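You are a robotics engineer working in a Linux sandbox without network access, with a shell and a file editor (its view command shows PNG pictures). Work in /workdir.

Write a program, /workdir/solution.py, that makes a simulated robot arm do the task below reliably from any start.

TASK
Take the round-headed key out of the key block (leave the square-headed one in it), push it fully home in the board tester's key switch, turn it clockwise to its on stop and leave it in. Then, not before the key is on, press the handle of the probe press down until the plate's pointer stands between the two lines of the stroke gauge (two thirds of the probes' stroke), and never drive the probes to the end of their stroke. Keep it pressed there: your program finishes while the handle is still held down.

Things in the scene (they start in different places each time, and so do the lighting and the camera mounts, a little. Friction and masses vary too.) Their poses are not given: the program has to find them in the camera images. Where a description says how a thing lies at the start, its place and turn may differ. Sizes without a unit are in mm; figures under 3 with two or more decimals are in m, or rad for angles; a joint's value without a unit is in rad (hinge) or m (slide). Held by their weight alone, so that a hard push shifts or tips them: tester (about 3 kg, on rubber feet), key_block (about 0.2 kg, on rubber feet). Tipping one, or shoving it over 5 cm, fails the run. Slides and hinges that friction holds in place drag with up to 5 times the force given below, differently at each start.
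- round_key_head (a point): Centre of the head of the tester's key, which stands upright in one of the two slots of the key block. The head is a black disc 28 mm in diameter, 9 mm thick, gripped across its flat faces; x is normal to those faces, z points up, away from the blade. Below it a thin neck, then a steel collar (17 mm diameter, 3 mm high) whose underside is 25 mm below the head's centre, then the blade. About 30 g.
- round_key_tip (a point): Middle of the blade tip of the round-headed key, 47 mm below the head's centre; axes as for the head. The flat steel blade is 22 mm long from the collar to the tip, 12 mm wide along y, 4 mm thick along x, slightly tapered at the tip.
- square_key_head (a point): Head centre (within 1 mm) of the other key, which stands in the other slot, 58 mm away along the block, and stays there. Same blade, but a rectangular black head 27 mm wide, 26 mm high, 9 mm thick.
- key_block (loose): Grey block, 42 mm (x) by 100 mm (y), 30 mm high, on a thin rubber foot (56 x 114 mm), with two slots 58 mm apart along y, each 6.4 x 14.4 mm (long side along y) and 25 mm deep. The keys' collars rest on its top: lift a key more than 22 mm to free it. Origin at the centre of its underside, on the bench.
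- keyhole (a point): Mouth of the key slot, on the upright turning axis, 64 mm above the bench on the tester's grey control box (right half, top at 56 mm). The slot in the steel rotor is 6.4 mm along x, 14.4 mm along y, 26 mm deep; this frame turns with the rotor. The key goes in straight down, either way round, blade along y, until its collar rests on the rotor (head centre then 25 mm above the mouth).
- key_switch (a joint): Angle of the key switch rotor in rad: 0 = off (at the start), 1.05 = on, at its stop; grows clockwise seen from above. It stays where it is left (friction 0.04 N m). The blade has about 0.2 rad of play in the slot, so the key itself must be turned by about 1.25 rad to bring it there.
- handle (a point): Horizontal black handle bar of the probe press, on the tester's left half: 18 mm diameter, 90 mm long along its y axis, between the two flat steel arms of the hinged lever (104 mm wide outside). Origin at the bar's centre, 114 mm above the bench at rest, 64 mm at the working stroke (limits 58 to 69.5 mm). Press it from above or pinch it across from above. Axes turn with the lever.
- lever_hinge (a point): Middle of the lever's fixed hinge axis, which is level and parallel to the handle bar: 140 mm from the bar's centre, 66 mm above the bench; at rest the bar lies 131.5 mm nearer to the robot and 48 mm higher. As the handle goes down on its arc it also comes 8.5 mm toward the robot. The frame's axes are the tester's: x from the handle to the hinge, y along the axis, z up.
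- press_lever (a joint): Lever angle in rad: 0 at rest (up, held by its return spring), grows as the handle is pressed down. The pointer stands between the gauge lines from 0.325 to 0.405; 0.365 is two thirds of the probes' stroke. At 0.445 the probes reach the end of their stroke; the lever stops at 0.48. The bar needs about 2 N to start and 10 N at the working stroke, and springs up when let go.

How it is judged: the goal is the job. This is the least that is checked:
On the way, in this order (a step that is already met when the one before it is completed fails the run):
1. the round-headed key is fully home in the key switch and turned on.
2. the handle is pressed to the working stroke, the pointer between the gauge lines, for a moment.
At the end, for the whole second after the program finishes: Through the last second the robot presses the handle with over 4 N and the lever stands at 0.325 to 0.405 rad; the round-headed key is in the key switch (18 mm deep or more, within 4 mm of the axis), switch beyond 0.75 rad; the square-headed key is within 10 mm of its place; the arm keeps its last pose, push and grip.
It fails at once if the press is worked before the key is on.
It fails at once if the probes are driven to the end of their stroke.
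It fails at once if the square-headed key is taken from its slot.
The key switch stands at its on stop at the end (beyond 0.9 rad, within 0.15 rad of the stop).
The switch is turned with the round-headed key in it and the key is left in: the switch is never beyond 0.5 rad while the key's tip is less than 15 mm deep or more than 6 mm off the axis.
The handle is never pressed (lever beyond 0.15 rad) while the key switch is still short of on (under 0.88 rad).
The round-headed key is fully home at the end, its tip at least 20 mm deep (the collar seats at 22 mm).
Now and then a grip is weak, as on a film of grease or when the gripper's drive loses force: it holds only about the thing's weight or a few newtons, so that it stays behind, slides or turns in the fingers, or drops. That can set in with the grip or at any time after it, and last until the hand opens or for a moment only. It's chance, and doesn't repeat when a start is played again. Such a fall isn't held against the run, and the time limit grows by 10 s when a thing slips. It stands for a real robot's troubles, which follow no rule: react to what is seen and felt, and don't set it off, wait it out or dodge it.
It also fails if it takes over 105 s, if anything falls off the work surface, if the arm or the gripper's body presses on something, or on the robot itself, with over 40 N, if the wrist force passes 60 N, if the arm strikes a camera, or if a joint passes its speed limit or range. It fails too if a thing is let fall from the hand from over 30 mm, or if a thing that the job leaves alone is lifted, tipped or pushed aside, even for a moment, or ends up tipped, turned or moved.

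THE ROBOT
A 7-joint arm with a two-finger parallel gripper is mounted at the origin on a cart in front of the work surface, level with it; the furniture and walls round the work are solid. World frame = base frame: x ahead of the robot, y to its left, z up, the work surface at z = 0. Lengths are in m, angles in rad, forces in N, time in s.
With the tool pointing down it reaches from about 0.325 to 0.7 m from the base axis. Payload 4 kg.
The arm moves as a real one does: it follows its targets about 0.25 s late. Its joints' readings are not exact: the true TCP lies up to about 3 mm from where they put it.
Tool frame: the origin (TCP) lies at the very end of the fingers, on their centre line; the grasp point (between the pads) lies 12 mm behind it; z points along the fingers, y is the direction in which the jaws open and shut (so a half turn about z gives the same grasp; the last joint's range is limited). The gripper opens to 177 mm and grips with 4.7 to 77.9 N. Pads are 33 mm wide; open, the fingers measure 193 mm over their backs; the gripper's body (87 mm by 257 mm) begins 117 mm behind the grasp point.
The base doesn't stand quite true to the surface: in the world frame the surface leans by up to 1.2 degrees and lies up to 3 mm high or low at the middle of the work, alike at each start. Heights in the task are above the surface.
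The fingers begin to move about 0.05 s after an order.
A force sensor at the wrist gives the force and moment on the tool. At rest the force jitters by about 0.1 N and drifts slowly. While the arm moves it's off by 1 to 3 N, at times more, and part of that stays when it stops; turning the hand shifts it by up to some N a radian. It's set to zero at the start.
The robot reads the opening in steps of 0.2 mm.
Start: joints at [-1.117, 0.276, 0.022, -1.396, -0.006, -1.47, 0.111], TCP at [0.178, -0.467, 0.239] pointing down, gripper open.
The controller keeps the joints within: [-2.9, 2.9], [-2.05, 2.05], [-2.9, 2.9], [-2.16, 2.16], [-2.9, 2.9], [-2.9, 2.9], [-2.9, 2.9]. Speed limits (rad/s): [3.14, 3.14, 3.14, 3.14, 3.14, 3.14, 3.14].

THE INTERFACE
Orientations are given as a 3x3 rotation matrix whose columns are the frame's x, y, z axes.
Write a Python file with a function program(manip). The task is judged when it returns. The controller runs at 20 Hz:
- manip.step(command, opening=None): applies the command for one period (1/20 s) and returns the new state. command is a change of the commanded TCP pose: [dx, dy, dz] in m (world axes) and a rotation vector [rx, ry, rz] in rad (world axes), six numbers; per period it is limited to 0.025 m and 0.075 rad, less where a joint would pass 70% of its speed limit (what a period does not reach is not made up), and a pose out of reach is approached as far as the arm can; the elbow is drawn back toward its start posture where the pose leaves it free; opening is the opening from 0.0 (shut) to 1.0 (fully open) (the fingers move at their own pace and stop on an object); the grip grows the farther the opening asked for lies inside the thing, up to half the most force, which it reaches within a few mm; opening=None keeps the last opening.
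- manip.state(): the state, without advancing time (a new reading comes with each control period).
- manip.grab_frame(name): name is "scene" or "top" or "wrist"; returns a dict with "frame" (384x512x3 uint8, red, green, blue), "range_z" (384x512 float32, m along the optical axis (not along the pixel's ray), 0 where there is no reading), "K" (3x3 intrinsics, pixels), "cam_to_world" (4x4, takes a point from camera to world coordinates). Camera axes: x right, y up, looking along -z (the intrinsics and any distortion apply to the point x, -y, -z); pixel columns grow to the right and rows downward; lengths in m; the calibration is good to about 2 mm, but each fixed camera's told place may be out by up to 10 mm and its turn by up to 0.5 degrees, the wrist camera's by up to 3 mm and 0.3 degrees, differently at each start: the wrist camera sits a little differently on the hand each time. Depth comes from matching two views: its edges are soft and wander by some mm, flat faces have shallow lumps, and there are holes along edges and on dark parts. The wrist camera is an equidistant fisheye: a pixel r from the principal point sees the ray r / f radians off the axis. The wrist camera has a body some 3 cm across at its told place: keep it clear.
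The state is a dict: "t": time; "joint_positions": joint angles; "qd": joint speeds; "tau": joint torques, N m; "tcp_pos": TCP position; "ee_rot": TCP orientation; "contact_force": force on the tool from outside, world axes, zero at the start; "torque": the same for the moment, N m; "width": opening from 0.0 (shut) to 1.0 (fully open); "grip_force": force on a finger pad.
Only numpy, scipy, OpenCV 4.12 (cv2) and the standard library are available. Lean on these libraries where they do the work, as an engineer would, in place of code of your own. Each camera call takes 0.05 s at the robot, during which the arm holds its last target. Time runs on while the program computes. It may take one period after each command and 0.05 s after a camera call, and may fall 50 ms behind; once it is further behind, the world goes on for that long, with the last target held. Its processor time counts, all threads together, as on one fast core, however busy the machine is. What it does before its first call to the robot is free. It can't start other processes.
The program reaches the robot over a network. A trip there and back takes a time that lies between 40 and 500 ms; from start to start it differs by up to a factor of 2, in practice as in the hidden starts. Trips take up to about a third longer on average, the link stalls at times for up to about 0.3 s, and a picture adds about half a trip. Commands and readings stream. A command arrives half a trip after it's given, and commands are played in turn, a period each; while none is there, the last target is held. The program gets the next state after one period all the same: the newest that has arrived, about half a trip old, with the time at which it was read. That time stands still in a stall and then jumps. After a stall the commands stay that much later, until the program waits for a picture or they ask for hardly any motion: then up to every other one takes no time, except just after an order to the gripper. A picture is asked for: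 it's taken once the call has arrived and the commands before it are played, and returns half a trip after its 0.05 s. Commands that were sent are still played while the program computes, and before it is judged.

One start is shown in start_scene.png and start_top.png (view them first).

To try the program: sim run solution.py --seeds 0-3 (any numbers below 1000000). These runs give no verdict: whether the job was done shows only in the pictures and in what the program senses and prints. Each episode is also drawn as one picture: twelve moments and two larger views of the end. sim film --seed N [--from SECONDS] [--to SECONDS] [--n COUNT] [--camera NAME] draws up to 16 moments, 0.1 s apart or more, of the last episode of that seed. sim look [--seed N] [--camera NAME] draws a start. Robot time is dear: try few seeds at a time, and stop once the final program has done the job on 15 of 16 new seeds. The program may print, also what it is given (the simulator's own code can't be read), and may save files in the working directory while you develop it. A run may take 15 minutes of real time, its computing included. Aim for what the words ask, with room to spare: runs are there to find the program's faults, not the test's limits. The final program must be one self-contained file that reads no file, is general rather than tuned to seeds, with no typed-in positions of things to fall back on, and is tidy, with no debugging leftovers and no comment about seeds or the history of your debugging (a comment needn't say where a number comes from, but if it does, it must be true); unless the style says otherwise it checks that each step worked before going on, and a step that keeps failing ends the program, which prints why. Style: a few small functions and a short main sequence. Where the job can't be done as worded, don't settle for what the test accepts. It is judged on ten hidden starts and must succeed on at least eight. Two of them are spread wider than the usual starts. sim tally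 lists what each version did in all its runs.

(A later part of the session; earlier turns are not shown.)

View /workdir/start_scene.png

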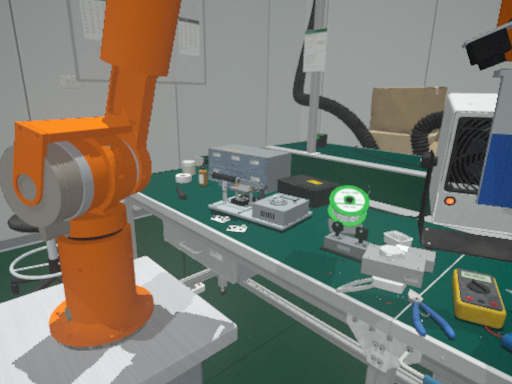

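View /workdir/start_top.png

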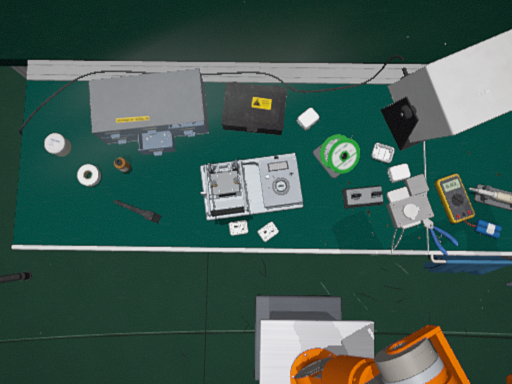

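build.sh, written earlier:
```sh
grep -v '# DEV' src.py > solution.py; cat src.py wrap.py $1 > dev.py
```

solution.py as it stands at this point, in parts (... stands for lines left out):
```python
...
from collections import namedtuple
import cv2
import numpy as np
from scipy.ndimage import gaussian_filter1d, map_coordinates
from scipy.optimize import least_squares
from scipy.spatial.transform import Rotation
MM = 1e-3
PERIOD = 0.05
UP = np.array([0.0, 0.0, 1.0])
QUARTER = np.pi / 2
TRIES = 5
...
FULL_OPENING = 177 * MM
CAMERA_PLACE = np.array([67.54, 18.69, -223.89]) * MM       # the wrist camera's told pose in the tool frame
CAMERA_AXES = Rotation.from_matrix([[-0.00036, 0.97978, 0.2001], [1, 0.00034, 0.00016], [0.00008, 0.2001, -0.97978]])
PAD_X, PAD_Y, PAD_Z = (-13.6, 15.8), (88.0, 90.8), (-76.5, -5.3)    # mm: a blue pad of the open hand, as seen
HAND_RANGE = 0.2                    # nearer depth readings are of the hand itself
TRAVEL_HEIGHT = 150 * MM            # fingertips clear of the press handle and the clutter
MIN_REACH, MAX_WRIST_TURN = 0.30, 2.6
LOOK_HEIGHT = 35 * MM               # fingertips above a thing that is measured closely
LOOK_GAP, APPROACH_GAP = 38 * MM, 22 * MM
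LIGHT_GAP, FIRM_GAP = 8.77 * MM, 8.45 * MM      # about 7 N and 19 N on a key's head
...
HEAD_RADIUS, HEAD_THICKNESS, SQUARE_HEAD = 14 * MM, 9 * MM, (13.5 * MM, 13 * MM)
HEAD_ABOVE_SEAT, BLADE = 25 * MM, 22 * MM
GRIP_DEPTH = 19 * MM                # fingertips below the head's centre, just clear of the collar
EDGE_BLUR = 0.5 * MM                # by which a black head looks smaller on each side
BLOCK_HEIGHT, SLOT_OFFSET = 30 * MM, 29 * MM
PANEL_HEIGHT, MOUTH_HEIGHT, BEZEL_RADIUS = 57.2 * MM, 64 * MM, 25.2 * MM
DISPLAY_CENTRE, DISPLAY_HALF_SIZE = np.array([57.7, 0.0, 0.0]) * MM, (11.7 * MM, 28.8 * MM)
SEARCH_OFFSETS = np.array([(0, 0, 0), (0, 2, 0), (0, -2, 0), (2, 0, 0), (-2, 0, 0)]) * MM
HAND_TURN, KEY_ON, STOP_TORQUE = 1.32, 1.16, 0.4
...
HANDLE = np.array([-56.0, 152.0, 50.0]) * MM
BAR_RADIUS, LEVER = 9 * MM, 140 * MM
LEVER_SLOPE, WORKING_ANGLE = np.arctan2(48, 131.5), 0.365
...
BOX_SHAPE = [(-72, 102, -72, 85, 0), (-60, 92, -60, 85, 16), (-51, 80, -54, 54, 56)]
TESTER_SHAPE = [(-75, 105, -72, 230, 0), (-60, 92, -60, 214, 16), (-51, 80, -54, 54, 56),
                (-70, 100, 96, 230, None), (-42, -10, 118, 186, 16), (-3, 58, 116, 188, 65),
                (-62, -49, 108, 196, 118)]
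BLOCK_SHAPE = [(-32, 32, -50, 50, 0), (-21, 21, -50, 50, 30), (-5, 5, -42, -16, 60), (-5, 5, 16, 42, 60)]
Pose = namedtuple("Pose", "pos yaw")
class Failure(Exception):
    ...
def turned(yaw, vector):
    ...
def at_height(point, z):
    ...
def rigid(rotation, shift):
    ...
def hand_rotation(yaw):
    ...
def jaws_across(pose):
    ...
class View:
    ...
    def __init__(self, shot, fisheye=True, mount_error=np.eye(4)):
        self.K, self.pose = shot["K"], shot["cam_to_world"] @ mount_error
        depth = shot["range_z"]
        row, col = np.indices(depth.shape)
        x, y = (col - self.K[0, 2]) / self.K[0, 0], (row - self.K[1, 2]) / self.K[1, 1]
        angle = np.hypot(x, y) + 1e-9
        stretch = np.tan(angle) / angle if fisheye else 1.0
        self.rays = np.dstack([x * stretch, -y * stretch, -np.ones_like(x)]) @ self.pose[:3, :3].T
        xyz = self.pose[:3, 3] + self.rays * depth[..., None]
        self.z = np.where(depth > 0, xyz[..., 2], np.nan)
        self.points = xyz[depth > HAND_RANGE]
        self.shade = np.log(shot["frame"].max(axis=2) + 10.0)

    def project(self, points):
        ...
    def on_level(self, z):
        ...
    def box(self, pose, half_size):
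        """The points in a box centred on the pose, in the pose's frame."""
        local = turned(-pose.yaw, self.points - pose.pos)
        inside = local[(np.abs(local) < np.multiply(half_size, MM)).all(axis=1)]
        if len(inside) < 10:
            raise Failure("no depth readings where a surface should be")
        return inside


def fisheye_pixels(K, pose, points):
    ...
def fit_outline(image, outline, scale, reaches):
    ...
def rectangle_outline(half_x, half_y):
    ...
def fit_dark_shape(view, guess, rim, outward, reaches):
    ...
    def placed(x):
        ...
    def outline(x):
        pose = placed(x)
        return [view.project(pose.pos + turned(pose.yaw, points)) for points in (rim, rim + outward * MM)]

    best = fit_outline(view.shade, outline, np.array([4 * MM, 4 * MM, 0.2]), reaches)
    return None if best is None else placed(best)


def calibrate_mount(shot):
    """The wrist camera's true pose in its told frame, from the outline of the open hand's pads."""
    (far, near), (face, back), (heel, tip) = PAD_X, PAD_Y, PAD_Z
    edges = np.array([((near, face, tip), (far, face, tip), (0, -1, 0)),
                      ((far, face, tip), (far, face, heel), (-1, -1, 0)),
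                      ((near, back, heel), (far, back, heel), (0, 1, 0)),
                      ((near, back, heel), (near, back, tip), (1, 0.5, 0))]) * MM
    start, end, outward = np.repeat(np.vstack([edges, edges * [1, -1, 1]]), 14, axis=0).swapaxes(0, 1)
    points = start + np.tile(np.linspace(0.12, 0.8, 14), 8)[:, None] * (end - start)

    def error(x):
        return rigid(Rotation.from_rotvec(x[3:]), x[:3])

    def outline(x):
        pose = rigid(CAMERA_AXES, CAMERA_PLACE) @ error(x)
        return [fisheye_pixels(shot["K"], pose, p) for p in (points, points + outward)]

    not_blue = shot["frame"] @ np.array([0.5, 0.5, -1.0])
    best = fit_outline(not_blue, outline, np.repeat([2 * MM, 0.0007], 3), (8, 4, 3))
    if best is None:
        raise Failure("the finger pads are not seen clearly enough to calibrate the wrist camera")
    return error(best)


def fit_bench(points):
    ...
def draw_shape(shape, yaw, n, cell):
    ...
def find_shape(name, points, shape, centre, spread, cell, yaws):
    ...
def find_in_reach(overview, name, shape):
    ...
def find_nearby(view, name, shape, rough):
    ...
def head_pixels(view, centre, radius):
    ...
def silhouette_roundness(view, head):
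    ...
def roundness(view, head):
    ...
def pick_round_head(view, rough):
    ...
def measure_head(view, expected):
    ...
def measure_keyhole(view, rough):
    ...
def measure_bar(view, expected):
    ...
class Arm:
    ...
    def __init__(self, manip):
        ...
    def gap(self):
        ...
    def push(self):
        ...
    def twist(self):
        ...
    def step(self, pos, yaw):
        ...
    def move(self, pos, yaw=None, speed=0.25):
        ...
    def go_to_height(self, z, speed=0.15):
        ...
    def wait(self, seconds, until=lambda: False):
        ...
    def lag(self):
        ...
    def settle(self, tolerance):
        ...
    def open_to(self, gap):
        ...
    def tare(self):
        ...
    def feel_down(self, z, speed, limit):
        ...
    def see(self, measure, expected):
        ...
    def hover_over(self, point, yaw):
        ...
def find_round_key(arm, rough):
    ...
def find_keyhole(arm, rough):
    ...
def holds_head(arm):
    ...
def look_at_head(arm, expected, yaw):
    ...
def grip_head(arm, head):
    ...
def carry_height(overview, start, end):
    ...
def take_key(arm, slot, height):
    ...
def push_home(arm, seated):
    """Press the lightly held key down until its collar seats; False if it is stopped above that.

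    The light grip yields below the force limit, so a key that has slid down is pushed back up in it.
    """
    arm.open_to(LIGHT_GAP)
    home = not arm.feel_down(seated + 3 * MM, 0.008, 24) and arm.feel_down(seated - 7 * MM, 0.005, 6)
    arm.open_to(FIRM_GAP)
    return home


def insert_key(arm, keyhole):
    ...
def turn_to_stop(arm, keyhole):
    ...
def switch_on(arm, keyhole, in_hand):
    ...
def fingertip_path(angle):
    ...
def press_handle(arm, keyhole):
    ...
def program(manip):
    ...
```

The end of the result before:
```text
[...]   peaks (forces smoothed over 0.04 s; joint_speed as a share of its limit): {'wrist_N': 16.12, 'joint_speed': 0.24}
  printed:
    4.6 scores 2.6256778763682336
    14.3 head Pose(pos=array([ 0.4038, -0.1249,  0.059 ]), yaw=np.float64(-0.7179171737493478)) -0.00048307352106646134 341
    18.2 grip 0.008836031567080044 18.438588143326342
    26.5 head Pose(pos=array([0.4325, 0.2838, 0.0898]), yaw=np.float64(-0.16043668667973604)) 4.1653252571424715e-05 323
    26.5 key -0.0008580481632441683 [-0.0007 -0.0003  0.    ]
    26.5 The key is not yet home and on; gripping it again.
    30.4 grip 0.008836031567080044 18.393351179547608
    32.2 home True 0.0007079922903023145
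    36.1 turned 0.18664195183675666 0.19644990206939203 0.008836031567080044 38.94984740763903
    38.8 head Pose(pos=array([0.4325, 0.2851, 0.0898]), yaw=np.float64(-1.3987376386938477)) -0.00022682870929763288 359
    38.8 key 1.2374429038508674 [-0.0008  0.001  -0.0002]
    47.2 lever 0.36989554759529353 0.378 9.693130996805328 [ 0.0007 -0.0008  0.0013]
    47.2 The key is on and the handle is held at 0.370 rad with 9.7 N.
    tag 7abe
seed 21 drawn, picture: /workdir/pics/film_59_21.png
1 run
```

```bash
cd /workdir; sed -i 's/arm.feel_down(seated + 3 \* MM, 0.008, 24)/arm.feel_down(seated + 3 * MM, 0.005, 22)/' src.py; sh build.sh; awk 'length>120' solution.py; wc -l solution.py; sed -n '1,50p;255,600p' solution.py
```

View /workdir/pics/film_57_19.png

```text
623 solution.py
"""Move the round-headed key into the tester's key switch, turn it on, then hold the probe press down."""
from collections import namedtuple

import cv2
import numpy as np
from scipy.ndimage import gaussian_filter1d, map_coordinates
from scipy.optimize import least_squares
from scipy.spatial.transform import Rotation

MM = 1e-3
PERIOD = 0.05
UP = np.array([0.0, 0.0, 1.0])
QUARTER = np.pi / 2
TRIES = 5

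# The hand.
FULL_OPENING = 177 * MM
CAMERA_PLACE = np.array([67.54, 18.69, -223.89]) * MM       # the wrist camera's told pose in the tool frame
CAMERA_AXES = Rotation.from_matrix([[-0.00036, 0.97978, 0.2001], [1, 0.00034, 0.00016], [0.00008, 0.2001, -0.97978]])
PAD_X, PAD_Y, PAD_Z = (-13.6, 15.8), (88.0, 90.8), (-76.5, -5.3)    # mm: a blue pad of the open hand, as seen
HAND_RANGE = 0.2                    # nearer depth readings are of the hand itself
TRAVEL_HEIGHT = 150 * MM            # fingertips clear of the press handle and the clutter
MIN_REACH, MAX_WRIST_TURN = 0.30, 2.6
LOOK_HEIGHT = 35 * MM               # fingertips above a thing that is measured closely
LOOK_GAP, APPROACH_GAP = 38 * MM, 22 * MM
LIGHT_GAP, FIRM_GAP = 8.77 * MM, 8.45 * MM      # about 7 N and 19 N on a key's head

# The keys, their block and the switch.
HEAD_RADIUS, HEAD_THICKNESS, SQUARE_HEAD = 14 * MM, 9 * MM, (13.5 * MM, 13 * MM)
HEAD_ABOVE_SEAT, BLADE = 25 * MM, 22 * MM
GRIP_DEPTH = 19 * MM                # fingertips below the head's centre, just clear of the collar
EDGE_BLUR = 0.5 * MM                # by which a black head looks smaller on each side
BLOCK_HEIGHT, SLOT_OFFSET = 30 * MM, 29 * MM
PANEL_HEIGHT, MOUTH_HEIGHT, BEZEL_RADIUS = 57.2 * MM, 64 * MM, 25.2 * MM
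DISPLAY_CENTRE, DISPLAY_HALF_SIZE = np.array([57.7, 0.0, 0.0]) * MM, (11.7 * MM, 28.8 * MM)
SEARCH_OFFSETS = np.array([(0, 0, 0), (0, 2, 0), (0, -2, 0), (2, 0, 0), (-2, 0, 0)]) * MM
HAND_TURN, KEY_ON, STOP_TORQUE = 1.32, 1.16, 0.4

# The press; the handle's place is in the tester's frame, counted from the keyhole.
HANDLE = np.array([-56.0, 152.0, 50.0]) * MM
BAR_RADIUS, LEVER = 9 * MM, 140 * MM
LEVER_SLOPE, WORKING_ANGLE = np.arctan2(48, 131.5), 0.365

# Shapes seen from above, as boxes (x from, x to, y from, y to, height) in mm; None is any height.
BOX_SHAPE = [(-72, 102, -72, 85, 0), (-60, 92, -60, 85, 16), (-51, 80, -54, 54, 56)]
TESTER_SHAPE = [(-75, 105, -72, 230, 0), (-60, 92, -60, 214, 16), (-51, 80, -54, 54, 56),
                (-70, 100, 96, 230, None), (-42, -10, 118, 186, 16), (-3, 58, 116, 188, 65),
                (-62, -49, 108, 196, 118)]
BLOCK_SHAPE = [(-32, 32, -50, 50, 0), (-21, 21, -50, 50, 30), (-5, 5, -42, -16, 60), (-5, 5, 16, 42, 60)]

    return near & black & ~(view.z < centre[2] - 18 * MM)


def silhouette_roundness(view, head):
    """By what share a round head covers the black shape there better than a square one, seen at a slant."""
    middle = view.project(head.pos[None])[0]
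    mask = np.float32(head_pixels(view, head.pos, 30 * MM))
    window = 2 * cv2.resize(cv2.getRectSubPix(mask, (61, 61), tuple(middle)), None, fx=4, fy=4) - 1
    angles = np.linspace(0, 2 * np.pi, 32)
    disc = HEAD_RADIUS * np.column_stack([np.cos(angles), np.sin(angles)])
    square = np.array([[1, 1], [1, -1], [-1, -1], [-1, 1]]) * SQUARE_HEAD
    scores = []
    for face in (disc, square):
        solid = np.vstack([np.insert(face, 0, side * HEAD_THICKNESS / 2, axis=1) for side in (-1, 1)])
        pixels = (view.project(head.pos + turned(head.yaw, solid)) - middle) * 4 + 90
        silhouette = np.zeros((181, 181), np.float32)
        cv2.fillConvexPoly(silhouette, cv2.convexHull(np.round(pixels).astype(np.int32)), 1.0)
        scores.append(cv2.matchTemplate(window, silhouette, cv2.TM_CCORR).max())
    return (scores[0] - scores[1]) / max(*scores, 1.0)


def roundness(view, head):
    """A score about 2 higher for the round head: half from its silhouette, half from its narrower top."""
    points = view.box(Pose(head.pos + 10 * MM * UP, head.yaw), (9, 20, 10))
    top = points[points[:, 2] > np.percentile(points[:, 2], 95) - 3 * MM]
    return silhouette_roundness(view, head) / 0.12 - top[:, 1].std() / (2.6 * MM)


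def pick_round_head(view, rough):
    """The pose of the round one of the two heads on the block, seen at a slant."""
    block = find_nearby(view, "key block", BLOCK_SHAPE, rough)
    top = block.pos + BLOCK_HEIGHT * UP
    top[2] += np.median(view.box(Pose(top, block.yaw), (15, 12, 10))[:, 2])
    heads = [Pose(top + turned(block.yaw, [0, y, HEAD_ABOVE_SEAT]), block.yaw) for y in (-SLOT_OFFSET, SLOT_OFFSET)]
    scores = [roundness(view, head) for head in heads]
    if np.ptp(scores) < 0.6:
        raise Failure("the round head cannot be told from the square one")
    return heads[np.argmax(scores)]


def measure_head(view, expected):
    """The pose of the round head that stands near where it is expected."""
    mask = head_pixels(view, expected.pos, 19 * MM)
    if np.isfinite(view.z[mask]).sum() < 60:
        raise Failure("the round-headed key is not standing where it should be: it has fallen")
    blob = view.on_level(expected.pos[2])[mask]
    normal = np.linalg.eigh(np.cov(turned(-expected.yaw, blob)[:, :2].T))[1][:, 0]
    guess = Pose(blob.mean(axis=0), expected.yaw + np.arctan2(*(normal * np.copysign(1, normal[0]))[::-1]))
    sight = turned(-guess.yaw, guess.pos - view.pose[:3, 3])
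    slant = np.abs(sight[:2] / sight[2])
    rim, outward = rectangle_outline(HEAD_THICKNESS / 2 - EDGE_BLUR, HEAD_RADIUS * np.hypot(1, slant[1]) - EDGE_BLUR)
    rim[:, 0] += outward[:, 0] * slant[0] * np.sqrt(np.maximum(HEAD_RADIUS ** 2 - rim[:, 1] ** 2, 0))
    head = fit_dark_shape(view, guess, rim, outward, (3, 2))
    if head is None:
        raise Failure("the round-headed key is not seen standing upright")
    height = np.nanpercentile(view.z[mask], 85) - HEAD_RADIUS
    ray = head.pos - view.pose[:3, 3]
    return Pose(head.pos + ray * (height - head.pos[2]) / ray[2], head.yaw)


def measure_keyhole(view, rough):
    """The mouth of the keyhole, from the switch's bezel and the display's frame on the control box."""
    tester = find_nearby(view, "tester's control box", BOX_SHAPE, rough)
    panel = tester.pos + PANEL_HEIGHT * UP
    panel[2] += np.median(view.box(Pose(panel, tester.yaw), (45, 45, 15))[:, 2])
    angles = np.linspace(0, 2 * np.pi, 72, endpoint=False)
    circle = np.column_stack([np.cos(angles), np.sin(angles), np.zeros_like(angles)])
    frame, outward = rectangle_outline(*DISPLAY_HALF_SIZE)
    rim = np.vstack([BEZEL_RADIUS * circle, frame + DISPLAY_CENTRE])
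    switch = fit_dark_shape(view, Pose(panel, tester.yaw), rim, np.vstack([circle, outward]), (5, 3, 2))
    if switch is None:
        raise Failure("the key switch is not seen clearly")
    return Pose(switch.pos + (MOUTH_HEIGHT - PANEL_HEIGHT) * UP, switch.yaw)


def measure_bar(view, expected):
    """The centre of the handle bar, from a circle fitted to its section on both sides of the fingers."""
    points = view.box(expected, (20, 38, 20))
    section = points[np.abs(points[:, 1]) > 20 * MM][:, [0, 2]]
    if len(section) < 50:
        raise Failure("the press handle is not seen")
    x, z = least_squares(lambda centre: np.linalg.norm(section - centre, axis=1) - BAR_RADIUS,
                         np.median(section, axis=0) - [0, BAR_RADIUS], loss="cauchy", f_scale=MM, x_scale=MM).x
    return expected.pos + turned(expected.yaw, [x, 0, z])


# ---------------------------------------------------------------- moving

class Arm:
    """Keeps the commanded position and yaw of the downward hand, and the latest reading."""

    def __init__(self, manip):
        self.manip = manip
        self.mount_error = np.eye(4)
        self.zero = np.zeros(2)
        for _ in range(14):
            self.state = manip.step(np.zeros(6))
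        axes = self.state["ee_rot"]
        self.pos, self.rotation = self.state["tcp_pos"].copy(), Rotation.from_matrix(axes)
        self.yaw = np.arctan2(axes[1, 0], axes[0, 0])

    @property
    def gap(self):
        return self.state["width"] * FULL_OPENING

    @property
    def push(self):
        """How hard the hand presses down."""
        return self.state["contact_force"][2] - self.zero[0]

    @property
    def twist(self):
        """How hard the hand twists clockwise."""
        return self.state["torque"][2] - self.zero[1]

    def step(self, pos, yaw):
        rotation = hand_rotation(yaw)
        self.state = self.manip.step(np.r_[pos - self.pos, (rotation * self.rotation.inv()).as_rotvec()])
        self.pos, self.yaw, self.rotation = pos, yaw, rotation

    def move(self, pos, yaw=None, speed=0.25):
        """A straight move with ramps at both ends."""
        start = np.append(self.pos, self.yaw)
        change = np.append(pos, self.yaw if yaw is None else yaw) - start
        if np.abs(change).max() < 1e-6:
            return
        ticks = int(max(np.linalg.norm(change[:3]) / speed, abs(change[3]) / 1.1) / PERIOD) + 6
        pace = np.minimum(np.minimum(np.arange(1, ticks + 1), np.arange(ticks, 0, -1)), 6)
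        for share in np.cumsum(pace) / pace.sum():
            target = start + share * change
            self.step(target[:3], target[3])

    def go_to_height(self, z, speed=0.15):
        self.move(at_height(self.pos, z), speed=speed)

    def wait(self, seconds, until=lambda: False):
        """Hold still for a time, or until the condition is met; True if it was."""
        for _ in range(round(seconds / PERIOD)):
            self.step(self.pos, self.yaw)
            if until():
                return True
        return False

    def lag(self):
        """How far the hand is from its commanded pose, 0.01 rad counting as 1 mm."""
        turn = (Rotation.from_matrix(self.state["ee_rot"]) * self.rotation.inv()).magnitude()
        return np.linalg.norm(self.state["tcp_pos"] - self.pos) + 0.1 * turn

    def settle(self, tolerance):
        if not self.wait(2.5, lambda: self.lag() < tolerance) and self.lag() > 5 * MM:
            raise Failure("the hand does not arrive where it is sent")

    def open_to(self, gap):
        self.state = self.manip.step(np.zeros(6), gap / FULL_OPENING)

    def tare(self):
        """Take the present force and moment as zero."""
        readings = []
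        for _ in range(3):
            self.wait(PERIOD)
            readings.append((self.state["contact_force"][2], self.state["torque"][2]))
        self.zero = np.mean(readings, axis=0)

    def feel_down(self, z, speed, limit):
        """Lower the hand to z; if the push passes the limit, let up and return True."""
        z = min(z, self.pos[2])
        for _ in range(int((self.pos[2] - z) / speed / PERIOD) + 24):
            self.step(at_height(self.pos, max(z, self.pos[2] - speed * PERIOD)), self.yaw)
            reached = self.state["tcp_pos"][2]
            if self.push > limit:
                self.step(at_height(self.pos, reached + MM), self.yaw)
                self.wait(0.6)
                return True
            if self.pos[2] == z and reached < z + 3 * MM:
                break
        return False

    def see(self, measure, expected):
        """Measure a thing in a wrist picture, in up to three if it is not made out."""
        for pictures_left in (2, 1, 0):
            try:
                return measure(View(self.manip.grab_frame("wrist"), mount_error=self.mount_error), expected)
            except Failure:
                if not pictures_left:
                    raise

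    def hover_over(self, point, yaw):
        """Bring the fingertips over the point for a close look, by way of the travel height if it is far."""
        if np.linalg.norm((point - self.pos)[:2]) > 8 * MM:
            self.go_to_height(TRAVEL_HEIGHT)
            self.move(at_height(point, TRAVEL_HEIGHT), yaw)
        self.move(point + LOOK_HEIGHT * UP, yaw, speed=0.15)
        self.settle(3 * MM)


# ---------------------------------------------------------------- the job

def find_round_key(arm, rough):
    """Calibrate the camera and look at the block at a slant; the pose of the round head in its slot."""
    camera = Pose(rough.pos + turned(rough.yaw, [-0.14, 0, 0]), rough.yaw)
    yaw = jaws_across(camera)
    spot = at_height(camera.pos - hand_rotation(yaw).apply(CAMERA_PLACE), 0)
    spot = spot * max(1.0, MIN_REACH / np.linalg.norm(spot)) + (TRAVEL_HEIGHT + 10 * MM) * UP
    halfway = (arm.pos + spot) / 2
    halfway[:2] *= max(1.0, (MIN_REACH + 50 * MM) / np.linalg.norm(halfway[:2]))     # round the base
    arm.move(halfway, (arm.yaw + yaw) / 2)
    arm.move(spot, yaw)
    arm.settle(4 * MM)
    arm.mount_error = calibrate_mount(arm.manip.grab_frame("wrist"))
    return arm.see(pick_round_head, rough)


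def find_keyhole(arm, rough):
    arm.hover_over(rough.pos + MOUTH_HEIGHT * UP, rough.yaw + QUARTER)
    return arm.see(measure_keyhole, rough)


def holds_head(arm):
    """Whether firmly closed jaws have a key's head between them."""
    return HEAD_THICKNESS - 0.3 * MM < arm.gap < HEAD_THICKNESS + 1.5 * MM


def look_at_head(arm, expected, yaw):
    """Open the hand, and measure the key's head from above."""
    arm.open_to(LOOK_GAP)
    arm.wait(0.25)
    arm.hover_over(expected.pos, yaw)
    return arm.see(measure_head, expected)


def grip_head(arm, head):
    """Close the pads firmly on the head's faces, fingertips just above the collar; True if the grip is sound."""
    arm.open_to(APPROACH_GAP)
    arm.move(at_height(head.pos, arm.pos[2]), arm.yaw + (head.yaw - arm.yaw) % np.pi - QUARTER)
    arm.wait(0.2)
    arm.move(head.pos - GRIP_DEPTH * UP, speed=0.06)
    arm.settle(1.2 * MM)
    arm.open_to(FIRM_GAP)
    gripped = arm.wait(1.5, lambda: arm.state["grip_force"] > 12)
    return gripped and holds_head(arm)


def carry_height(overview, start, end):
    """The fingertips' height at which a held key clears everything between two places."""
    way = (end - start)[:2]
    offsets = overview.points[:, :2] - start[:2]
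    nearest = np.clip(offsets @ way / (way @ way), 0, 1)[:, None] * way
    tallest = np.percentile(overview.points[np.linalg.norm(offsets - nearest, axis=1) < 50 * MM, 2], 99.5)
    return np.clip(tallest + 55 * MM, 125 * MM, 175 * MM)


def take_key(arm, slot, height):
    """Draw the key out of its slot and lift it to a height, again if it stays behind."""
    for _ in range(TRIES):
        head = look_at_head(arm, slot, jaws_across(slot))
        if grip_head(arm, head):
            arm.go_to_height(arm.pos[2] + BLADE + 3 * MM, speed=0.05)
            arm.go_to_height(height)
            arm.settle(10 * MM)
            if holds_head(arm):
                return
        print("The key stayed behind; gripping it again.")
    raise Failure("the key does not come out of the block")


def push_home(arm, seated):
    """Press the lightly held key down until its collar seats; False if it is stopped above that.

    The light grip yields below the force limit, so a key that has slid down is pushed back up in it.
    """
    arm.open_to(LIGHT_GAP)
    home = not arm.feel_down(seated + 3 * MM, 0.005, 22) and arm.feel_down(seated - 7 * MM, 0.005, 6)
    arm.open_to(FIRM_GAP)
    return home


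def insert_key(arm, keyhole):
    """Put the held key into the switch; False if it leaves the fingers on the way."""
    seated = keyhole.pos[2] + HEAD_ABOVE_SEAT - GRIP_DEPTH
    for offset in SEARCH_OFFSETS:
        arm.move(at_height(keyhole.pos + turned(keyhole.yaw, offset), arm.pos[2]), keyhole.yaw + QUARTER)
        arm.settle(1.5 * MM)
        arm.tare()
        if holds_head(arm):
            arm.feel_down(seated + BLADE + 7 * MM, 0.03, 8)
        if not holds_head(arm):
            return False
        if push_home(arm, seated):
            return True
        arm.go_to_height(seated + BLADE + 8 * MM, speed=0.05)
    raise Failure("the key does not go into the switch")


def turn_to_stop(arm, keyhole):
    """Turn the gripped key clockwise against its stop; break off if the jaws are forced apart."""
    arm.open_to(0.0)
    arm.wait(0.2)
    arm.tare()
    on = keyhole.yaw + QUARTER - HAND_TURN
    while arm.twist < STOP_TORQUE and arm.yaw > on - 0.18 and holds_head(arm):
        arm.step(arm.pos, arm.yaw - (0.6 if arm.yaw > on + 0.03 else 0.15) * PERIOD)
    arm.wait(0.3)
    arm.move(arm.pos, max(arm.yaw, on))     # unwound, the key does not spring back when let go
    arm.wait(0.3)


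def switch_on(arm, keyhole, in_hand):
    """Turn the key on, let go and see that it stands home and at the stop; if not, grip it anew."""
    home = keyhole.pos + HEAD_ABOVE_SEAT * UP
    for _ in range(TRIES):
        if in_hand:
            turn_to_stop(arm, keyhole)
        head = look_at_head(arm, Pose(home, arm.yaw - QUARTER), arm.yaw)
        if keyhole.yaw - head.yaw > KEY_ON and head.pos[2] < home[2] + 1.8 * MM:
            return
        print("The key is not yet home and on; gripping it again.")
        in_hand = grip_head(arm, head)
        arm.tare()
        in_hand = in_hand and push_home(arm, home[2] - GRIP_DEPTH)
    raise Failure("the key switch does not reach its on stop")


def fingertip_path(angle):
    """Where fingertips that roll on the bar are at a lever angle, from the bar's rest, in the tester's frame."""
    slope = LEVER_SLOPE - angle
    return np.array([LEVER * (np.cos(LEVER_SLOPE) - np.cos(slope)) - BAR_RADIUS * angle, 0,
                     LEVER * (np.sin(slope) - np.sin(LEVER_SLOPE)) + BAR_RADIUS])


def press_handle(arm, keyhole):
    """Push the bar down its arc with the shut fingertips, and trim the stroke by sight."""
    expected = Pose(keyhole.pos + turned(keyhole.yaw, HANDLE), keyhole.yaw)
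    arm.open_to(0.0)
    arm.hover_over(expected.pos, keyhole.yaw)
    rest = arm.see(measure_bar, expected)
    angle, aim = -0.03, WORKING_ANGLE + 0.013       # the arm gives a little under the load
    arm.move(rest + turned(keyhole.yaw, fingertip_path(angle)))
    arm.settle(1.5 * MM)
    arm.tare()
    for _ in range(TRIES):
        for angle in np.linspace(angle, aim, int(abs(aim - angle) / 0.008) + 2):
            arm.step(rest + turned(keyhole.yaw, fingertip_path(angle)), arm.yaw)
            if arm.push > 25:
                arm.go_to_height(TRAVEL_HEIGHT)
                raise Failure("something blocks the press handle")
        arm.wait(1.0)
```

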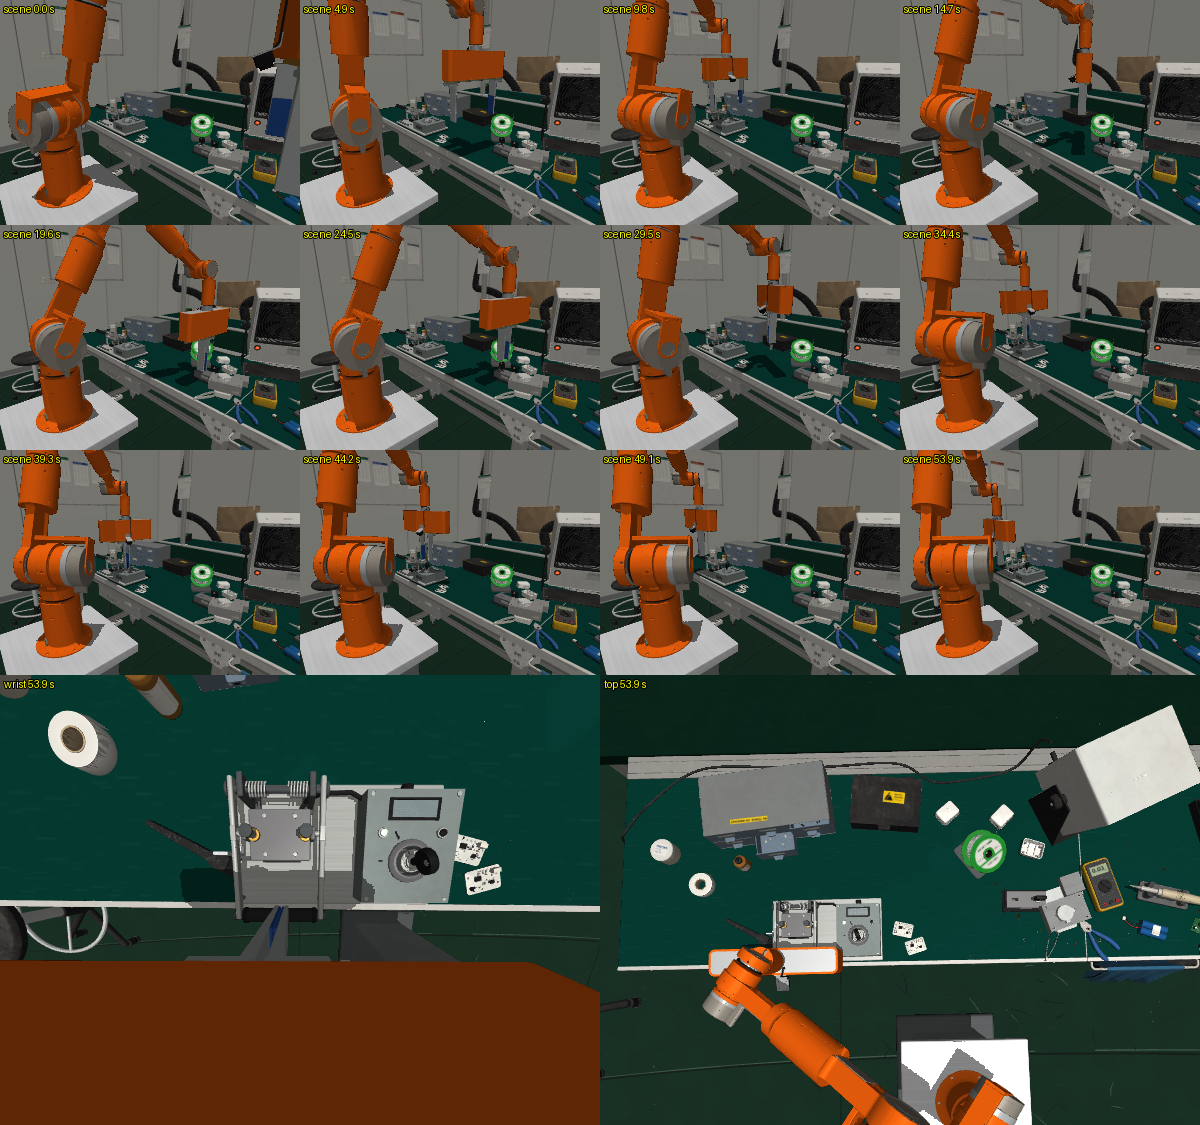

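```bash
cd /workdir; python3 - <<'E'
s=open('src.py').read()
def rep(a,b):
    global s
    assert a in s,a
    s=s.replace(a,b)
rep('''    normal = np.linalg.eigh(np.cov(turned(-expected.yaw, blob)[:, :2].T))[1][:, 0]
    guess = Pose(blob.mean(axis=0), expected.yaw + np.arctan2(*(normal * np.copysign(1, normal[0]))[::-1]))
''','''    (xx, xy), (_, yy) = np.cov(turned(-expected.yaw, blob)[:, :2].T)
    guess = Pose(blob.mean(axis=0), expected.yaw + np.arctan2(-2 * xy, yy - xx) / 2)
''')
rep('''    slant = np.abs(sight[:2] / sight[2])
''','''    slant = np.abs(sight[:2] / sight[2])        # seen at a slant, the disc's outline is longer and bulges
''')
rep("HAND_TURN, KEY_ON, STOP_TORQUE = 1.32, 1.16, 0.4\n","""HAND_TURN, OVERTURN = 1.32, 0.18    # the hand's turn at which the stop is met, and how far it leans on it
KEY_ON = 1.16                       # with the key's play, the rotor is then within 0.1 rad of its stop
STOP_TORQUE = 0.4
""")
rep("arm.yaw > on - 0.18","arm.yaw > on - OVERTURN")
rep('print("The key stayed behind; gripping it again.")','print("The grip on the key did not hold; gripping it again.")')
rep("def see(self, measure, expected):","def see(self, measure, *expected):")
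rep("mount_error=self.mount_error), expected)","mount_error=self.mount_error), *expected)")
rep('calibrate_mount(arm.manip.grab_frame("wrist"))','arm.see(calibrate_mount)')
rep("def calibrate_mount(shot):","def calibrate_mount(view):")
rep('fisheye_pixels(shot["K"], pose, p)','fisheye_pixels(view.K, pose, p)')
rep('not_blue = shot["frame"] @','not_blue = view.rgb @')
rep('''        self.K, self.pose = shot["K"], shot["cam_to_world"] @ mount_error
''','''        self.rgb, self.K, self.pose = shot["frame"], shot["K"], shot["cam_to_world"] @ mount_error
''')
rep('np.log(shot["frame"].max(axis=2) + 10.0)','np.log(self.rgb.max(axis=2) + 10.0)')
rep('''"""The points in a box centred on the pose, in the pose's frame."""''','''"""The points in a box centred on the pose (half size in mm), in the pose's frame."""''')
rep('''        for _ in range(14):
            self.state''','''        for _ in range(14):     # at rest, the reading is the commanded pose
            self.state''')
open('src.py','w').write(s)
E
sh build.sh; grep -n "DEV\|print" solution.py; sim run solution.py --seeds 200-207
```

```text
518:        print("The grip on the key did not hold; gripping it again.")
572:        print("The key is not yet home and on; gripping it again.")
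623:        print(f"The key is on and the handle is held at {angle:.3f} rad with {arm.push:.1f} N.")
625:        print("Stopped:", failure)
seed 200: ran (49.19 s, 0.28 s of it while the program computed)
  peaks (forces smoothed over 0.04 s; joint_speed as a share of its limit): {'wrist_N': 15.18, 'joint_speed': 0.29}
  printed:
    The key is on and the handle is held at 0.369 rad with 9.7 N.
seed 201: ran (48.28 s, 0.17 s of it while the program computed)
  peaks (forces smoothed over 0.04 s; joint_speed as a share of its limit): {'wrist_N': 14.88, 'joint_speed': 0.38}
  printed:
    The key is on and the handle is held at 0.365 rad with 9.8 N.
seed 202: ran (61.11 s, 0.21 s of it while the program computed)
  peaks (forces smoothed over 0.04 s; joint_speed as a share of its limit): {'wrist_N': 17.09, 'joint_speed': 0.29}
  printed:
    The key is not yet home and on; gripping it again.
    The key is on and the handle is held at 0.370 rad with 9.2 N.
seed 203: ran (46.88 s, 0.17 s of it while the program computed)
  peaks (forces smoothed over 0.04 s; joint_speed as a share of its limit): {'wrist_N': 16.14, 'joint_speed': 0.39}
  printed:
    The key is on and the handle is held at 0.364 rad with 9.7 N.
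seed 204: ran (45.82 s, 0.15 s of it while the program computed)
  peaks (forces smoothed over 0.04 s; joint_speed as a share of its limit): {'wrist_N': 14.77, 'joint_speed': 0.28}
  printed:
    The key is on and the handle is held at 0.363 rad with 9.7 N.
seed 205: ran (47.69 s, 0.15 s of it while the program computed)
  peaks (forces smoothed over 0.04 s; joint_speed as a share of its limit): {'wrist_N': 16.02, 'joint_speed': 0.25}
  printed:
    The key is on and the handle is held at 0.363 rad with 9.4 N.
seed 206: ran (44.06 s, 0.17 s of it while the program computed)
  peaks (forces smoothed over 0.04 s; joint_speed as a share of its limit): {'wrist_N': 15.3, 'joint_speed': 0.35}
  printed:
    The key is on and the handle is held at 0.365 rad with 9.6 N.
seed 207: ran (45.88 s, 0.14 s of it while the program computed)
  peaks (forces smoothed over 0.04 s; joint_speed as a share of its limit): {'wrist_N': 13.9, 'joint_speed': 0.32}
  printed:
    The key is on and the handle is held at 0.368 rad with 9.9 N.
seed 200 drawn, picture: /workdir/pics/film_67_200.png
seed 201 drawn, picture: /workdir/pics/film_67_201.png
seed 202 drawn, picture: /workdir/pics/film_67_202.png
seed 203 drawn, picture: /workdir/pics/film_67_203.png
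seed 204 drawn, picture: /workdir/pics/film_67_204.png
seed 205 drawn, picture: /workdir/pics/film_67_205.png
seed 206 drawn, picture: /workdir/pics/film_67_206.png
seed 207 drawn, picture: /workdir/pics/film_67_207.png
8 run
```

```bash
cd /workdir; sim run solution.py --seeds 208-215 | grep -v drawn; cat > m.py <<'E'
import cv2,glob,numpy as np
for nm,ss in(('a',range(200,208)),('b',range(208,216))):
    o=[]
    for s in ss:
        im=cv2.imread(glob.glob(f'pics/film_*_{s}.png')[0])
        w=im[745:945,190:500];t=cv2.resize(im[830:990,740:1110],(462,200),interpolation=cv2.INTER_CUBIC)
        x=np.uint8(255*(np.hstack([w,t])/255)**.7);cv2.putText(x,str(s),(3,15),0,.5,(0,255,255));o.append(x)
    cv2.imwrite(f'pics/{nm}.png',np.vstack([np.hstack(o[i:i+2]) for i in range(0,8,2)]))
E
python3 m.py
```

View /workdir/pics/a.png

View /workdir/pics/b.png

```text
seed 208: ran (56.53 s, 0.22 s of it while the program computed)
  peaks (forces smoothed over 0.04 s; joint_speed as a share of its limit): {'wrist_N': 14.28, 'joint_speed': 0.4}
  printed:
    The key is not yet home and on; gripping it again.
    The key is on and the handle is held at 0.368 rad with 9.6 N.
seed 209: ran (43.86 s, 0.19 s of it while the program computed)
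  peaks (forces smoothed over 0.04 s; joint_speed as a share of its limit): {'wrist_N': 13.88, 'joint_speed': 0.45}
  printed:
    The key is on and the handle is held at 0.365 rad with 10.0 N.
seed 210: ran (45.62 s, 0.23 s of it while the program computed)
  peaks (forces smoothed over 0.04 s; joint_speed as a share of its limit): {'wrist_N': 16.5, 'joint_speed': 0.28}
  printed:
    The key is on and the handle is held at 0.371 rad with 10.1 N.
seed 211: ran (46.61 s, 0.19 s of it while the program computed)
  peaks (forces smoothed over 0.04 s; joint_speed as a share of its limit): {'wrist_N': 15.44, 'joint_speed': 0.27}
  printed:
    The key is on and the handle is held at 0.373 rad with 10.2 N.
seed 212: ran (46.26 s, 0.14 s of it while the program computed)
  peaks (forces smoothed over 0.04 s; joint_speed as a share of its limit): {'wrist_N': 16.61, 'joint_speed': 0.28}
  printed:
    The key is on and the handle is held at 0.368 rad with 9.6 N.
seed 213: ran (45.1 s, 0.16 s of it while the program computed)
  peaks (forces smoothed over 0.04 s; joint_speed as a share of its limit): {'wrist_N': 15.7, 'joint_speed': 0.24}
  printed:
    The key is on and the handle is held at 0.368 rad with 10.0 N.
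seed 214: ran (48.52 s, 0.16 s of it while the program computed)
  peaks (forces smoothed over 0.04 s; joint_speed as a share of its limit): {'wrist_N': 17.22, 'joint_speed': 0.26}
  printed:
    The key is on and the handle is held at 0.366 rad with 9.8 N.
seed 215: ran (44.04 s, 0.17 s of it while the program computed)
  peaks (forces smoothed over 0.04 s; joint_speed as a share of its limit): {'wrist_N': 15.2, 'joint_speed': 0.28}
  printed:
    The key is on and the handle is held at 0.369 rad with 10.2 N.
8 run
```

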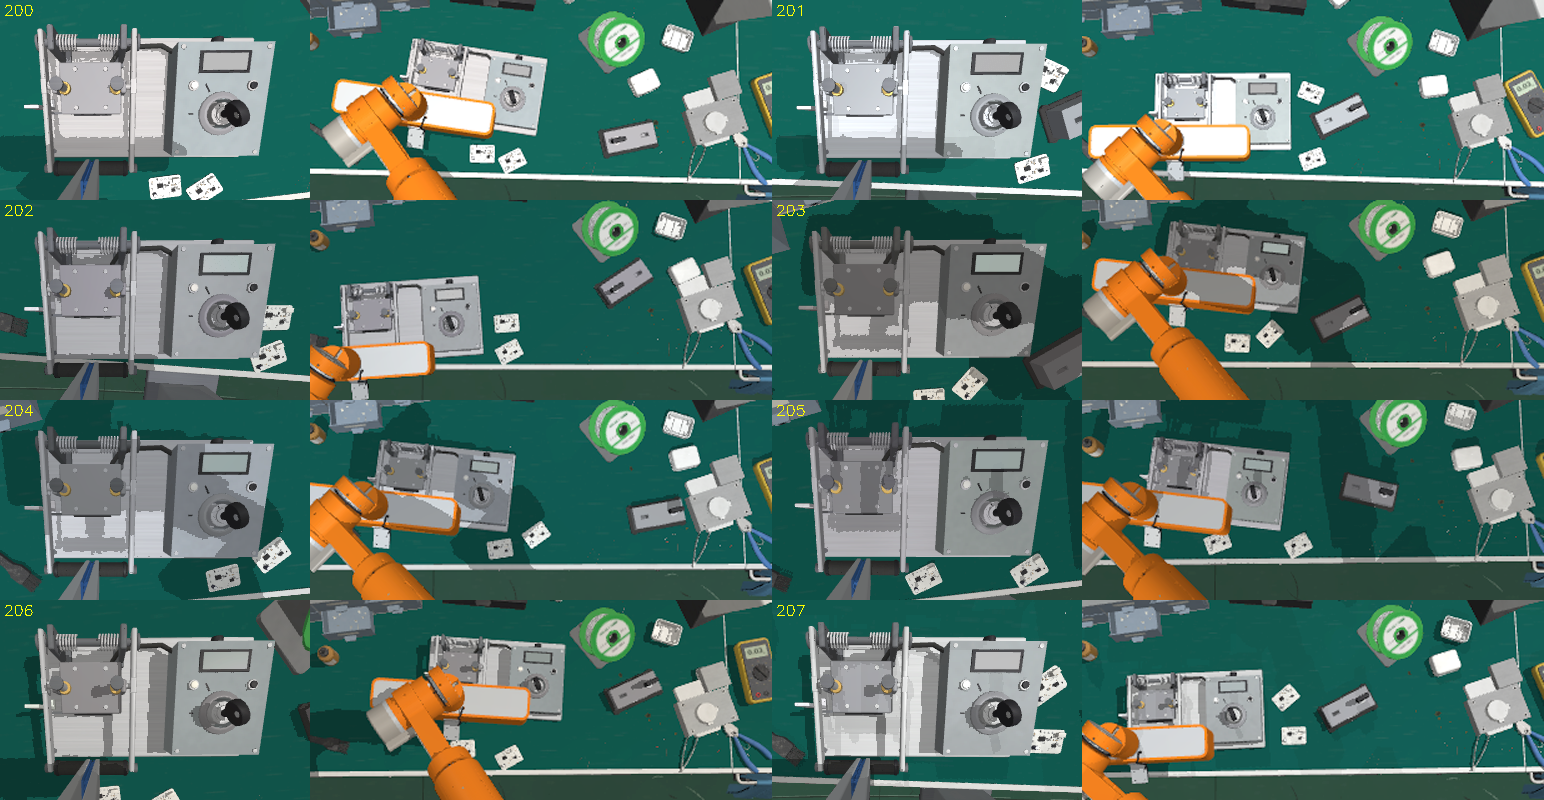

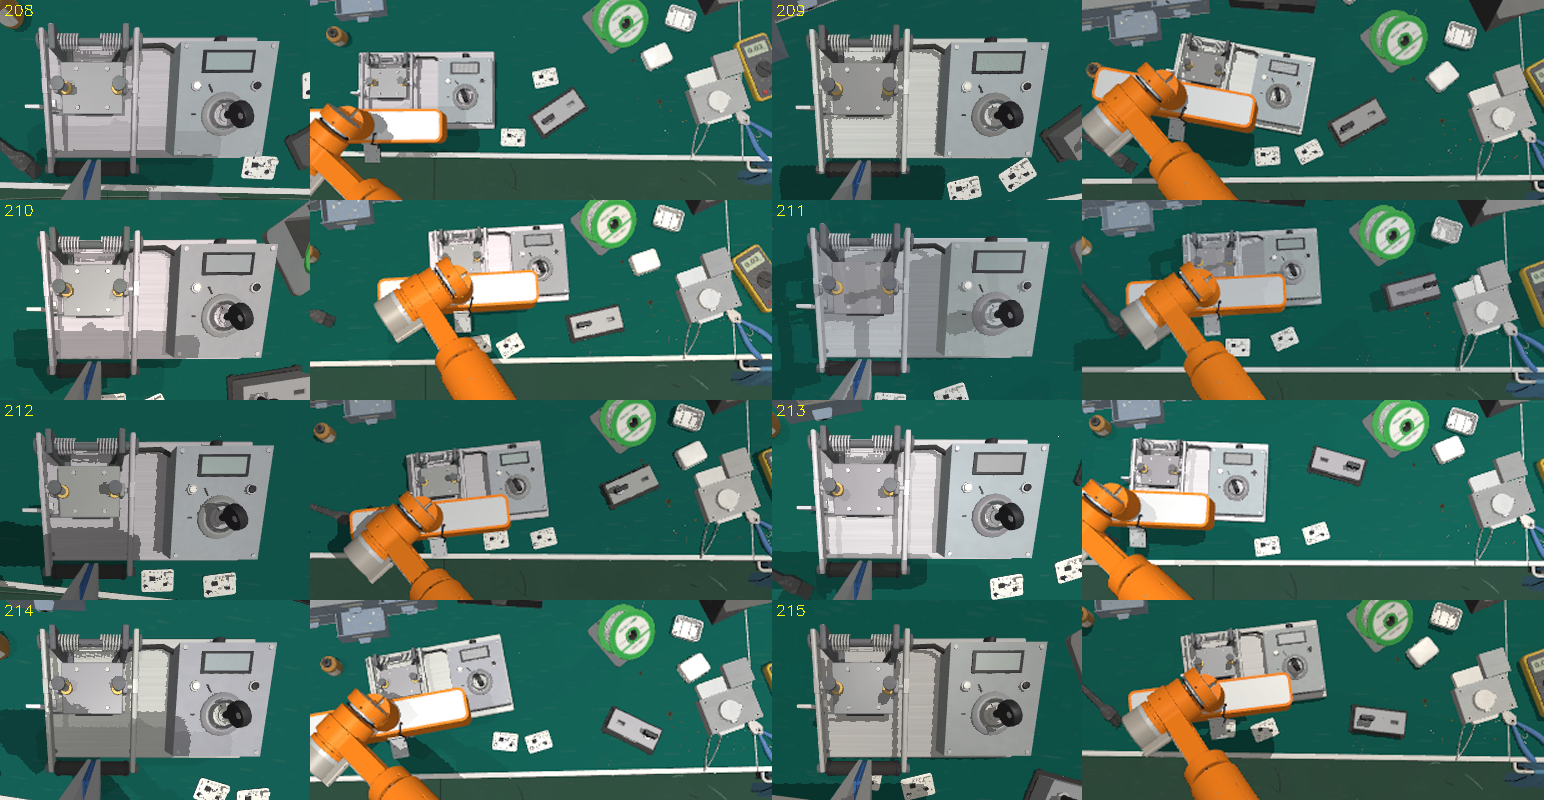

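```bash
cd /workdir; sim tally | tail -22; sim film --seed 211 --from 44.2 --to 46.6 --n 4 --camera wrist
```

```text
versions 1-1: 8 runs
version 2, survey.py: 1 runs, on seeds 0; peak wrist force 26 N, highest fall 0 mm, largest shift of a thing to be left alone 0 mm
version 3, dev.py: 1 runs, on seeds 1; peak wrist force 2 N, highest fall 0 mm, largest shift of a thing to be left alone 1 mm
version 4, dev.py: 1 runs, on seeds 1; peak wrist force 20 N, highest fall 0 mm, largest shift of a thing to be left alone 0 mm
version 5, dev.py: 2 runs, on seeds 1-2; peak wrist force 15 N, highest fall 0 mm, largest shift of a thing to be left alone 0 mm
version 6, dev.py: 8 runs, on seeds 3-10; peak wrist force 41 N, highest fall 0 mm, largest shift of a thing to be left alone 0 mm
version 7, grab1.py: 24 runs, on seeds 100-123; peak wrist force 0 N, highest fall 0 mm, largest shift of a thing to be left alone 0 mm
version 8, dev.py: 3 runs, on seeds 3-5; peak wrist force 17 N, highest fall 0 mm, largest shift of a thing to be left alone 4 mm
version 9, dev.py: 8 runs, on seeds 11-18; peak wrist force 18 N, highest fall 0 mm, largest shift of a thing to be left alone 3 mm
version 10, devA.py: 1 runs, on seeds 19; peak wrist force 16 N, highest fall 0 mm, largest shift of a thing to be left alone 0 mm
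version 11, devB.py: 1 runs, on seeds 20; peak wrist force 43 N, highest fall 0 mm, largest shift of a thing to be left alone 2 mm
version 12, devC.py: 1 runs, on seeds 21; peak wrist force 16 N, highest fall 33 mm, largest shift of a thing to be left alone 2 mm
version 13, solution.py as it stands: 16 runs, on seeds 200-215; peak wrist force 17 N, highest fall 1 mm, largest shift of a thing to be left alone 3 mm
picture: /workdir/pics/part_0_211.png
```

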